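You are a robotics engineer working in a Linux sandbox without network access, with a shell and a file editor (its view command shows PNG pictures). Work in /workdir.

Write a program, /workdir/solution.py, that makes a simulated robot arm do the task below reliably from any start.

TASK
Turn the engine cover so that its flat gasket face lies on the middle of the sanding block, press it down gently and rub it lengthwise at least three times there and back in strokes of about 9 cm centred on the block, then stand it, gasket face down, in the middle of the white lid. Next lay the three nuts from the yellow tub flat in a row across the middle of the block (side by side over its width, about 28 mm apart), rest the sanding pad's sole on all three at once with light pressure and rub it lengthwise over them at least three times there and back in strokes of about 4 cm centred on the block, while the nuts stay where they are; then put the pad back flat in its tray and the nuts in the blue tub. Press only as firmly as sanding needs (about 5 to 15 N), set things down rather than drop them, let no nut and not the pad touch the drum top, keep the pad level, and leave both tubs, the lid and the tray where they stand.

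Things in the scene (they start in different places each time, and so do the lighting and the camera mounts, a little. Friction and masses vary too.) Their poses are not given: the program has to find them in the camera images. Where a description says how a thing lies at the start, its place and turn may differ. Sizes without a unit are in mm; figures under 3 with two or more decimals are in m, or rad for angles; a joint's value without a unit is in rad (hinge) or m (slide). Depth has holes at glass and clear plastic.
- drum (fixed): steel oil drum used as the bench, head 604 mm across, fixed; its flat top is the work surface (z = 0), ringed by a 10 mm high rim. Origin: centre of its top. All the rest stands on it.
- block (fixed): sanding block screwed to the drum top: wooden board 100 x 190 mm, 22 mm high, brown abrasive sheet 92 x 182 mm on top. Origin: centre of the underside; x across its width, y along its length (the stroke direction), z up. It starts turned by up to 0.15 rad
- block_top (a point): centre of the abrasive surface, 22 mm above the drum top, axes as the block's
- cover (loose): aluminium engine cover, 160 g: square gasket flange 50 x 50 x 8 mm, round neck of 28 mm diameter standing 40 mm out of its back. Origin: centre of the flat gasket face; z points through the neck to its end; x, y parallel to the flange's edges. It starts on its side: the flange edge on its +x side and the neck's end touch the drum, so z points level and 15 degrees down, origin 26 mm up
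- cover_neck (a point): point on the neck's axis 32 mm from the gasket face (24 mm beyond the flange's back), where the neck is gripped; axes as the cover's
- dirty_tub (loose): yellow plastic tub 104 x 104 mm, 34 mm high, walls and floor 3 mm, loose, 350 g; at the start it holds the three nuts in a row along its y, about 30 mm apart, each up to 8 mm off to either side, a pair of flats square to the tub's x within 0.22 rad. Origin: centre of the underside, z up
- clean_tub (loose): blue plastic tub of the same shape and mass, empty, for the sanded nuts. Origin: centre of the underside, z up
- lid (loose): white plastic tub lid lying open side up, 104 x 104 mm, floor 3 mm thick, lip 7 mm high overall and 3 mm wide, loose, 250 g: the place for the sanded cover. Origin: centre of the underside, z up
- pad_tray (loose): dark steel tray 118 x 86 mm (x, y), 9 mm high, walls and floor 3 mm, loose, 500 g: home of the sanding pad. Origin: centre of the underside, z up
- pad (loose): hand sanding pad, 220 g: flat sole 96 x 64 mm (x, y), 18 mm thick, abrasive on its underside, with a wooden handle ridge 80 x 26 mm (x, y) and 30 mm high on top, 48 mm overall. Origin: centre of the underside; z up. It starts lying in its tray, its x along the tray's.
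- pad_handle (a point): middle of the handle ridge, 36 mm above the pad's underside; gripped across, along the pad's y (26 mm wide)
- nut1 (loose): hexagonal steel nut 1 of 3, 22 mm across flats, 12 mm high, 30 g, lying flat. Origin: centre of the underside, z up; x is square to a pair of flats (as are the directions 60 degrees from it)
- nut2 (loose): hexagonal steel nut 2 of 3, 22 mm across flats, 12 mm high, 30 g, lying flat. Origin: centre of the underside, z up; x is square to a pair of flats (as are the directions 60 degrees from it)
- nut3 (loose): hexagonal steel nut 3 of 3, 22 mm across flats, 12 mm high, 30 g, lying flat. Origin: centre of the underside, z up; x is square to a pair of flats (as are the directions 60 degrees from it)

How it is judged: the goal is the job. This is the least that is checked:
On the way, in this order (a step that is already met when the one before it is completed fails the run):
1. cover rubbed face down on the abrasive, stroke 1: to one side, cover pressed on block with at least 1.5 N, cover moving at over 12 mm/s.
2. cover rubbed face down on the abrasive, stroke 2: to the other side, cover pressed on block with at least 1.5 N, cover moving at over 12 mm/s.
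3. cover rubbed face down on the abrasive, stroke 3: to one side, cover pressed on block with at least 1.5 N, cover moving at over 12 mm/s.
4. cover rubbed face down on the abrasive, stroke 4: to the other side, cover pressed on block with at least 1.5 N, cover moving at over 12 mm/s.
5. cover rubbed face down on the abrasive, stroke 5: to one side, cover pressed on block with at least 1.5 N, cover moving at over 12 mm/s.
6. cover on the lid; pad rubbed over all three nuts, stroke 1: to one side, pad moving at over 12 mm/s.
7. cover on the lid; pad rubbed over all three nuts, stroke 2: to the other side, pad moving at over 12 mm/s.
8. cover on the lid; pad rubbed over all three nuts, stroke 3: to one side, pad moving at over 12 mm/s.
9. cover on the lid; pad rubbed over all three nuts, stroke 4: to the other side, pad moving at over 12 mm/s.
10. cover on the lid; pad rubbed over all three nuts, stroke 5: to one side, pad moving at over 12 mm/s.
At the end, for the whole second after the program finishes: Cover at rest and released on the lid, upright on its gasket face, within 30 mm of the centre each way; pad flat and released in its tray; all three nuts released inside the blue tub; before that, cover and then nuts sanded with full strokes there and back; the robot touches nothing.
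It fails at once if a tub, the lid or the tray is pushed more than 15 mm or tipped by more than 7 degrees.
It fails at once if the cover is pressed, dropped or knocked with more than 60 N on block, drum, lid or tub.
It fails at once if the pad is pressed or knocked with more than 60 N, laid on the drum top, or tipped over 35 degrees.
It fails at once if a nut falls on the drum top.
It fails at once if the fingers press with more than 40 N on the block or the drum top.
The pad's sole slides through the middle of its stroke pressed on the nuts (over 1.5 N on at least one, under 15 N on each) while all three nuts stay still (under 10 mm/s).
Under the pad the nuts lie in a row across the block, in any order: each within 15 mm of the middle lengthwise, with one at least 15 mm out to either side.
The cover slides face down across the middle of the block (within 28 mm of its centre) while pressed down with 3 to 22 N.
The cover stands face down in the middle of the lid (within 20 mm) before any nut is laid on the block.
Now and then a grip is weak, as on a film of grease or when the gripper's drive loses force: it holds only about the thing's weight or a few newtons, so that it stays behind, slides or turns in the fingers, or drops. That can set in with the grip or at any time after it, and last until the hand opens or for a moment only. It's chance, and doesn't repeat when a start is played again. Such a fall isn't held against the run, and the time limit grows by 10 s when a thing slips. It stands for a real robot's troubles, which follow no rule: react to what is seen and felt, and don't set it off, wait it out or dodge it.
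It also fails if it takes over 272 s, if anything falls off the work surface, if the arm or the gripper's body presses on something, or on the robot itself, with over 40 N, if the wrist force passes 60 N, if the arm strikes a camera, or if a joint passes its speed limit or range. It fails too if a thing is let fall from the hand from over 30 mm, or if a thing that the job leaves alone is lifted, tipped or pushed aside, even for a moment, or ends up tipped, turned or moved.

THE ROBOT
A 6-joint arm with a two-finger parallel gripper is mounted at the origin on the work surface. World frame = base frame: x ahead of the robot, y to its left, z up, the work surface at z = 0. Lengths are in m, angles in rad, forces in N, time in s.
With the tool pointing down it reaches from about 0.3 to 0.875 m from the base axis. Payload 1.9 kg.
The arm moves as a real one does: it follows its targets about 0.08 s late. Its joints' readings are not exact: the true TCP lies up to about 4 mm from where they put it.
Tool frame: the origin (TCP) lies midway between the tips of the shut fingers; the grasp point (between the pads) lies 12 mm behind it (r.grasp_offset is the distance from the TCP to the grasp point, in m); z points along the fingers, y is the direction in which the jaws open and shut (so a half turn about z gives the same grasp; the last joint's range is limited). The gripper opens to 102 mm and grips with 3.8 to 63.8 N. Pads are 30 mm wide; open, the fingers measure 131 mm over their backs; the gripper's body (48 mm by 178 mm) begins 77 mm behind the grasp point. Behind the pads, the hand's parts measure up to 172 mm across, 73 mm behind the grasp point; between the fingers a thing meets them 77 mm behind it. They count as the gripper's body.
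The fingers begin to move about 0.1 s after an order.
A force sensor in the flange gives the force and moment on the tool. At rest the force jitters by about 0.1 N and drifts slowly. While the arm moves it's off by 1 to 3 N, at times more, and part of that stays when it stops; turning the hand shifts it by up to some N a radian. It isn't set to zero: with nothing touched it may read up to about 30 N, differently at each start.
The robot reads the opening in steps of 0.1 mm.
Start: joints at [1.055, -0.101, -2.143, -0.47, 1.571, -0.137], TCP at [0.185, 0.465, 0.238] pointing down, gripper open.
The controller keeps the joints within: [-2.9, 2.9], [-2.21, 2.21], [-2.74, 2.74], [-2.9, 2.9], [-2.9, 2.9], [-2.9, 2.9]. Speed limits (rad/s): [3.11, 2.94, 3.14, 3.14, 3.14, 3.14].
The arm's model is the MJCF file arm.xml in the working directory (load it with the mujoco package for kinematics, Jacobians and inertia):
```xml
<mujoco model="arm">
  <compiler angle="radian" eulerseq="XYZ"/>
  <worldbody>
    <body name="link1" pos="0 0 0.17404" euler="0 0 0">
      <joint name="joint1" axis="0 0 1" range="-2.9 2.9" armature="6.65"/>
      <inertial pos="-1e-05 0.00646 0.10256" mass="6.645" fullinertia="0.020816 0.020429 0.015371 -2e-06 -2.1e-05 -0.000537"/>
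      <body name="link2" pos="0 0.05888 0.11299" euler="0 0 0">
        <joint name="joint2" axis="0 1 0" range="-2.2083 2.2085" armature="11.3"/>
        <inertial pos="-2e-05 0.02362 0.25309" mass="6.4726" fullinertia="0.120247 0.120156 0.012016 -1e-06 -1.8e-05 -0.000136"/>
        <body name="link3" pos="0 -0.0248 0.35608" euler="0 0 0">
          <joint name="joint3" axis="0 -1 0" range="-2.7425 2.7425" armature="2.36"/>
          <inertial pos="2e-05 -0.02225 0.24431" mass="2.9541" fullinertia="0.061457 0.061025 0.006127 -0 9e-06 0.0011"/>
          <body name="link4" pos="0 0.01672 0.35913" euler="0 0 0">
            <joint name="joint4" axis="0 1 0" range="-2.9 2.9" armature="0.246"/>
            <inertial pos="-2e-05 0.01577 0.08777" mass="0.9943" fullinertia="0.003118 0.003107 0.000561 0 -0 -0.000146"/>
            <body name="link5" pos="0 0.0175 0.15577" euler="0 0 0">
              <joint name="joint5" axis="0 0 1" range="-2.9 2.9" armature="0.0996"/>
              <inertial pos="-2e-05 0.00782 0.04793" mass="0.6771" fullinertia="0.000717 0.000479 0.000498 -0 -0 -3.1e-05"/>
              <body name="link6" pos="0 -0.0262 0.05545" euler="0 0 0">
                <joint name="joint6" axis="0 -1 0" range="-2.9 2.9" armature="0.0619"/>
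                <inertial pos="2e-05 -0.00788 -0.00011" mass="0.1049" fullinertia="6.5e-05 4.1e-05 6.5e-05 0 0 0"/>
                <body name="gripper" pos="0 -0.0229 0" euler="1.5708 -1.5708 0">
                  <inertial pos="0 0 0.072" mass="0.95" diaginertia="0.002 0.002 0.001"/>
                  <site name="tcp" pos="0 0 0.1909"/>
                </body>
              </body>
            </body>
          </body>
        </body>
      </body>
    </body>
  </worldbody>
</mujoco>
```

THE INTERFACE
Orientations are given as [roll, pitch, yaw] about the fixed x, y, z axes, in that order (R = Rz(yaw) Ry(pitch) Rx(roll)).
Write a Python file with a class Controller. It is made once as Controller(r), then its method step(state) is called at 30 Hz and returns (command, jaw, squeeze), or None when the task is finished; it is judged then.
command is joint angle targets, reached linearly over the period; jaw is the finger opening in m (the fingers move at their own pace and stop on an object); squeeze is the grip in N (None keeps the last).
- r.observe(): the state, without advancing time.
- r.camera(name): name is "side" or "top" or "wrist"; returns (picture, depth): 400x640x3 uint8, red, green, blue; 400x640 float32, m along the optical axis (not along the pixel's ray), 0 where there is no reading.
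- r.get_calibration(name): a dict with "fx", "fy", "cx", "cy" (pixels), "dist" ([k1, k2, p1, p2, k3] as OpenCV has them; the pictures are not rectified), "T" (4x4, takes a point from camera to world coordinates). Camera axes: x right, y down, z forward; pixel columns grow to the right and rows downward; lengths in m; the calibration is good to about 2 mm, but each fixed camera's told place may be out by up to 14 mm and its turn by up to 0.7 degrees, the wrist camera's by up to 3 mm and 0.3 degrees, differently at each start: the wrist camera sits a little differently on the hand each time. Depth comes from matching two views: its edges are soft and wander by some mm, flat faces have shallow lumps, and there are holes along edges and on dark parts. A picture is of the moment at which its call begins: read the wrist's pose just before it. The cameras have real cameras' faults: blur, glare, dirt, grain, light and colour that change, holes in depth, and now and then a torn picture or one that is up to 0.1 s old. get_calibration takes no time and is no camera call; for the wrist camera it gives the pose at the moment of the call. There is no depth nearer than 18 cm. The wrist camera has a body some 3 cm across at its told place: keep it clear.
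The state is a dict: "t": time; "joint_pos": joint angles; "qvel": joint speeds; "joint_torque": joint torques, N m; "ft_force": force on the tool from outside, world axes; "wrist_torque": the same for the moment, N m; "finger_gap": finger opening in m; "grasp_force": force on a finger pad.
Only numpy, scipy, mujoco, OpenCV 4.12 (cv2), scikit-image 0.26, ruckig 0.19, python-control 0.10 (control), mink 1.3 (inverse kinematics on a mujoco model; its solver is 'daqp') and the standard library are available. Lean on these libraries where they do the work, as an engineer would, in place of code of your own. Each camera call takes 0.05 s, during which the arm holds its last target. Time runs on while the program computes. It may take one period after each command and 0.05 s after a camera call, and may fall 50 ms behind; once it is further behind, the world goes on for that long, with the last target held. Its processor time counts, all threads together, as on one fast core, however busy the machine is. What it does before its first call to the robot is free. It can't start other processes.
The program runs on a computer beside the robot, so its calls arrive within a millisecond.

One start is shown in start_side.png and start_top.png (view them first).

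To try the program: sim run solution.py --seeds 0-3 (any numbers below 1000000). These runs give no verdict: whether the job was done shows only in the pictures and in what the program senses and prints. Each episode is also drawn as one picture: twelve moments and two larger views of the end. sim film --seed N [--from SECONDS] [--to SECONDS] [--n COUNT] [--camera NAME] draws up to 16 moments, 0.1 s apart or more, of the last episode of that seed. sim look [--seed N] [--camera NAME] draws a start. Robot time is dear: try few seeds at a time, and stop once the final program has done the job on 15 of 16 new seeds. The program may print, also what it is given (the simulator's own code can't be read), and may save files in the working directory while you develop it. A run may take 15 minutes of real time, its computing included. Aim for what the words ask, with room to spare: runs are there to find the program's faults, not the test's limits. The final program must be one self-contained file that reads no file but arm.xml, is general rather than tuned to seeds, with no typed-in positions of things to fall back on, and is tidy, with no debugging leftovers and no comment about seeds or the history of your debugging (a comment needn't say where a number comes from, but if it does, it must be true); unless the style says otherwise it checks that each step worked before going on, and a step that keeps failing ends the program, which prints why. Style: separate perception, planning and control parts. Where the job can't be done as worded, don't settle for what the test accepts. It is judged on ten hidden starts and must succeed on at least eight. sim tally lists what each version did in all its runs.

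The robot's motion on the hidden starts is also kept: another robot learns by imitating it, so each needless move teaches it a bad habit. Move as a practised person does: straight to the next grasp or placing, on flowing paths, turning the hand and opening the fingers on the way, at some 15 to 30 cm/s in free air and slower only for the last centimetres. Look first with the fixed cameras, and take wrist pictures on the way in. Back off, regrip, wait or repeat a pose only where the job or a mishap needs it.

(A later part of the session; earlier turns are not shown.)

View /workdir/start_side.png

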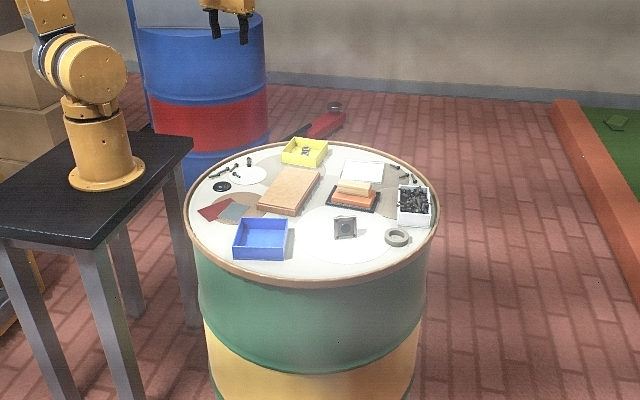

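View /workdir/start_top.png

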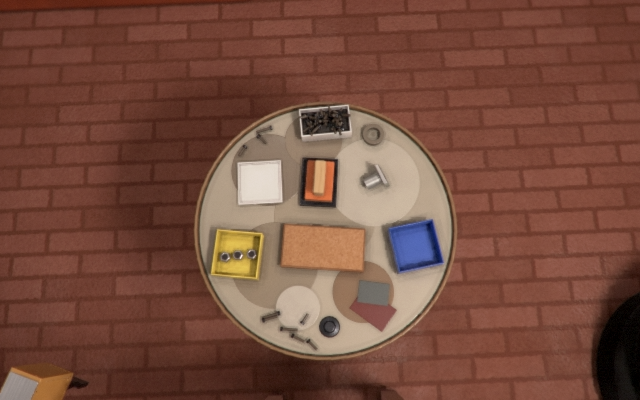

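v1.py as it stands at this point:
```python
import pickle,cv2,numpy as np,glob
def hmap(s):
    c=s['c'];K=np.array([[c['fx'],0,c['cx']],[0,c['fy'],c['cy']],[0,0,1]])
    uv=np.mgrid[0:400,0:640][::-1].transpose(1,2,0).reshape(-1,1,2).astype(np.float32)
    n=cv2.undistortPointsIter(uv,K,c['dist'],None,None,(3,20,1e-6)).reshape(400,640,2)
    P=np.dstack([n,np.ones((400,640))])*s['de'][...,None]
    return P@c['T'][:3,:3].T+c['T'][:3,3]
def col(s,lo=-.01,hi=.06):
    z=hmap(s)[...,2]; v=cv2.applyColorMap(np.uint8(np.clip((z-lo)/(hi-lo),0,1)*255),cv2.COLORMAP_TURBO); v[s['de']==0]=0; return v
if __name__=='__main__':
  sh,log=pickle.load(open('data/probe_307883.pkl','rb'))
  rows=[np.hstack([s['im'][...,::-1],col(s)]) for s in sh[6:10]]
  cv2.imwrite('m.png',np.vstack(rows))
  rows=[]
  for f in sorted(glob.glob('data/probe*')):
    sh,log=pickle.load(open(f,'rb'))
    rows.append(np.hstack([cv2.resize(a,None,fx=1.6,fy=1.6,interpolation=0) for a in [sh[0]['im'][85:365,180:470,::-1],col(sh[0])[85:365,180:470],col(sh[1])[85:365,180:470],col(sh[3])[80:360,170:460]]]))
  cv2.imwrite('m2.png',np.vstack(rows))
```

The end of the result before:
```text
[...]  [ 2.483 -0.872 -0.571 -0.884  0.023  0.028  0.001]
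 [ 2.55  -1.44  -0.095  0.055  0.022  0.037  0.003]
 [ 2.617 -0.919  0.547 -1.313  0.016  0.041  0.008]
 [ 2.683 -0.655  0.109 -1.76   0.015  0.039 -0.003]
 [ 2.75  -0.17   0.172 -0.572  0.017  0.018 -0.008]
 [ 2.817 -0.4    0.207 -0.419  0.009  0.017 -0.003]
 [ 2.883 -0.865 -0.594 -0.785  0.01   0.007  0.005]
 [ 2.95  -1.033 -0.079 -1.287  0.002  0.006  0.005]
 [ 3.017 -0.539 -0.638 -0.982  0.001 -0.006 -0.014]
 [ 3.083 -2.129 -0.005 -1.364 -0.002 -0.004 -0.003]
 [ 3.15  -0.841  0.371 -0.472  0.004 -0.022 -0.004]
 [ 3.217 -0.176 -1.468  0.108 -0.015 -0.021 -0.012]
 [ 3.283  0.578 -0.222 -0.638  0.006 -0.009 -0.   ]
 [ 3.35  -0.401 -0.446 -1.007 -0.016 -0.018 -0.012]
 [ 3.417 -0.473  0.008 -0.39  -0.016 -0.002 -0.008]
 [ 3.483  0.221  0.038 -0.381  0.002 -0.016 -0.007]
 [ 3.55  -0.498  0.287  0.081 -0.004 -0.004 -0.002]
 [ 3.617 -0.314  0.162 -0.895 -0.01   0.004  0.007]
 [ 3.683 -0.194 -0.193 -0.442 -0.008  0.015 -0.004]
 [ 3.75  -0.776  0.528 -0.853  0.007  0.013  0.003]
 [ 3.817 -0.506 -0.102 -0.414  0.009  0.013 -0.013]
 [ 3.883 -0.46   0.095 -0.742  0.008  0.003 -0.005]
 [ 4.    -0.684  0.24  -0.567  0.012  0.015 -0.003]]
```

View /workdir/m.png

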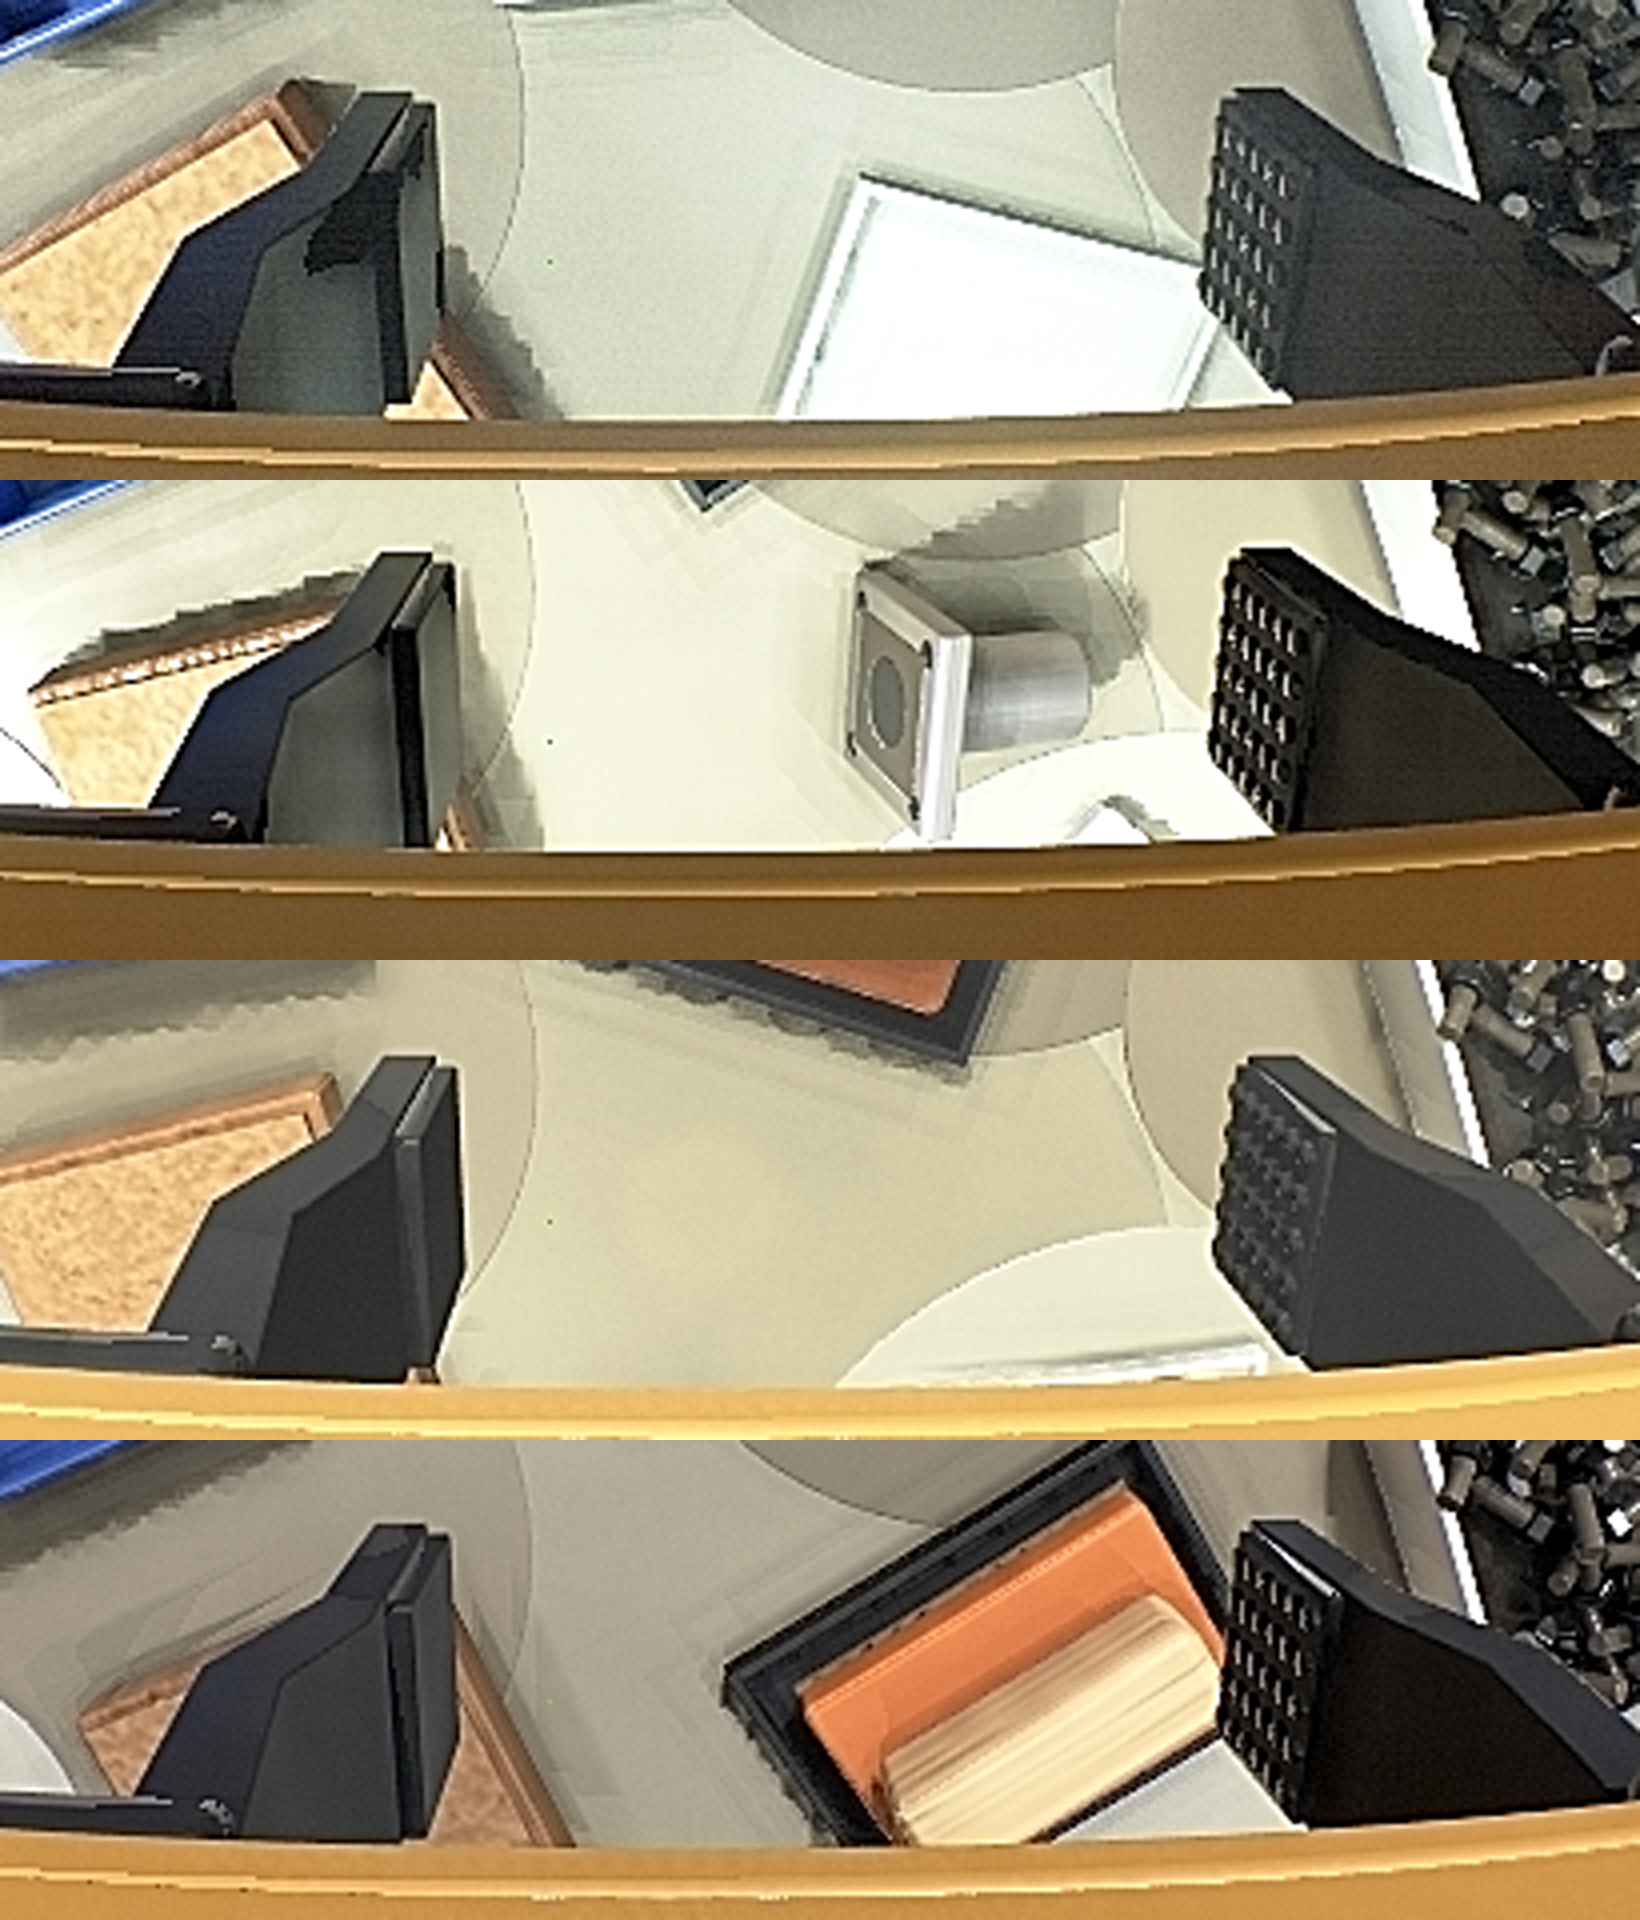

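```bash
cd /workdir; cat > probe2.py <<'E'
import numpy as np, pickle
class Controller:
    def __init__(s,r): s.r=r
    def step(s,st):
        sh=[]
        for n in ['top','top','top','wrist']:
            st=s.r.observe(); c=s.r.get_calibration(n); im,de=s.r.camera(n); sh.append(dict(n=n,st=st,c=c,im=im,de=de))
        k=int(abs(sh[0]['c']['T'][0][3])*1e6)
        pickle.dump(sh,open(f'data/top_{k}.pkl','wb')); print(k)
E
sim run probe2.py --seeds 10-29 | grep -E "^seed.*ran|^    " | paste - - ; cat > v3.py <<'E'
from v1 import *
fs=sorted(glob.glob('data/top*'))
ims=[pickle.load(open(f,'rb'))[0]['im'][85:370,180:470,::-1] for f in fs]
cv2.imwrite('m.png',cv2.resize(np.vstack([np.hstack(ims[i:i+5]) for i in range(0,20,5)]),None,fx=1.3,fy=1.3))
rows=[]
for f in fs[:4]:
    s=pickle.load(open(f,'rb'))[3]; im=s['im'][...,::-1].copy(); b=im.copy(); b[s['de']<.19]//=2; b[s['de']<.19,2]=255
    rows.append(cv2.resize(np.hstack([im[190:290,180:520],b[190:290,180:520]]),None,fx=2.6,fy=2.6,interpolation=0))
for f in sorted(glob.glob('data/probe*')):
    s=pickle.load(open(f,'rb'))[0][7]; im=s['im'][...,::-1].copy(); b=im.copy(); b[s['de']<.19]//=2; b[s['de']<.19,2]=255
    rows.append(cv2.resize(np.hstack([im[190:290,180:520],b[190:290,180:520]]),None,fx=2.6,fy=2.6,interpolation=0))
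cv2.imwrite('m2.png',np.vstack(rows))
E
python v3.py
```

View /workdir/m.png

View /workdir/m2.png

```text
seed 10: ran (1.5 s)	    349450
seed 11: ran (1.5 s)	    314636
seed 12: ran (1.5 s)	    327409
seed 13: ran (1.5 s)	    346208
seed 14: ran (1.5 s)	    342017
seed 15: ran (1.5 s)	    323845
seed 16: ran (1.5 s)	    317079
seed 17: ran (1.5 s)	    345447
seed 18: ran (1.5 s)	    334906
seed 19: ran (1.5 s)	    349591
seed 20: ran (1.5 s)	    344618
seed 21: ran (1.5 s)	    343633
seed 22: ran (1.5 s)	    311183
seed 23: ran (1.5 s)	    333624
seed 24: ran (1.5 s)	    330287
seed 25: ran (1.5 s)	    317231
seed 26: ran (1.5 s)	    341226
seed 27: ran (1.5 s)	    326203
seed 28: ran (1.5 s)	    339548
seed 29: ran (1.5 s)	    351632
```

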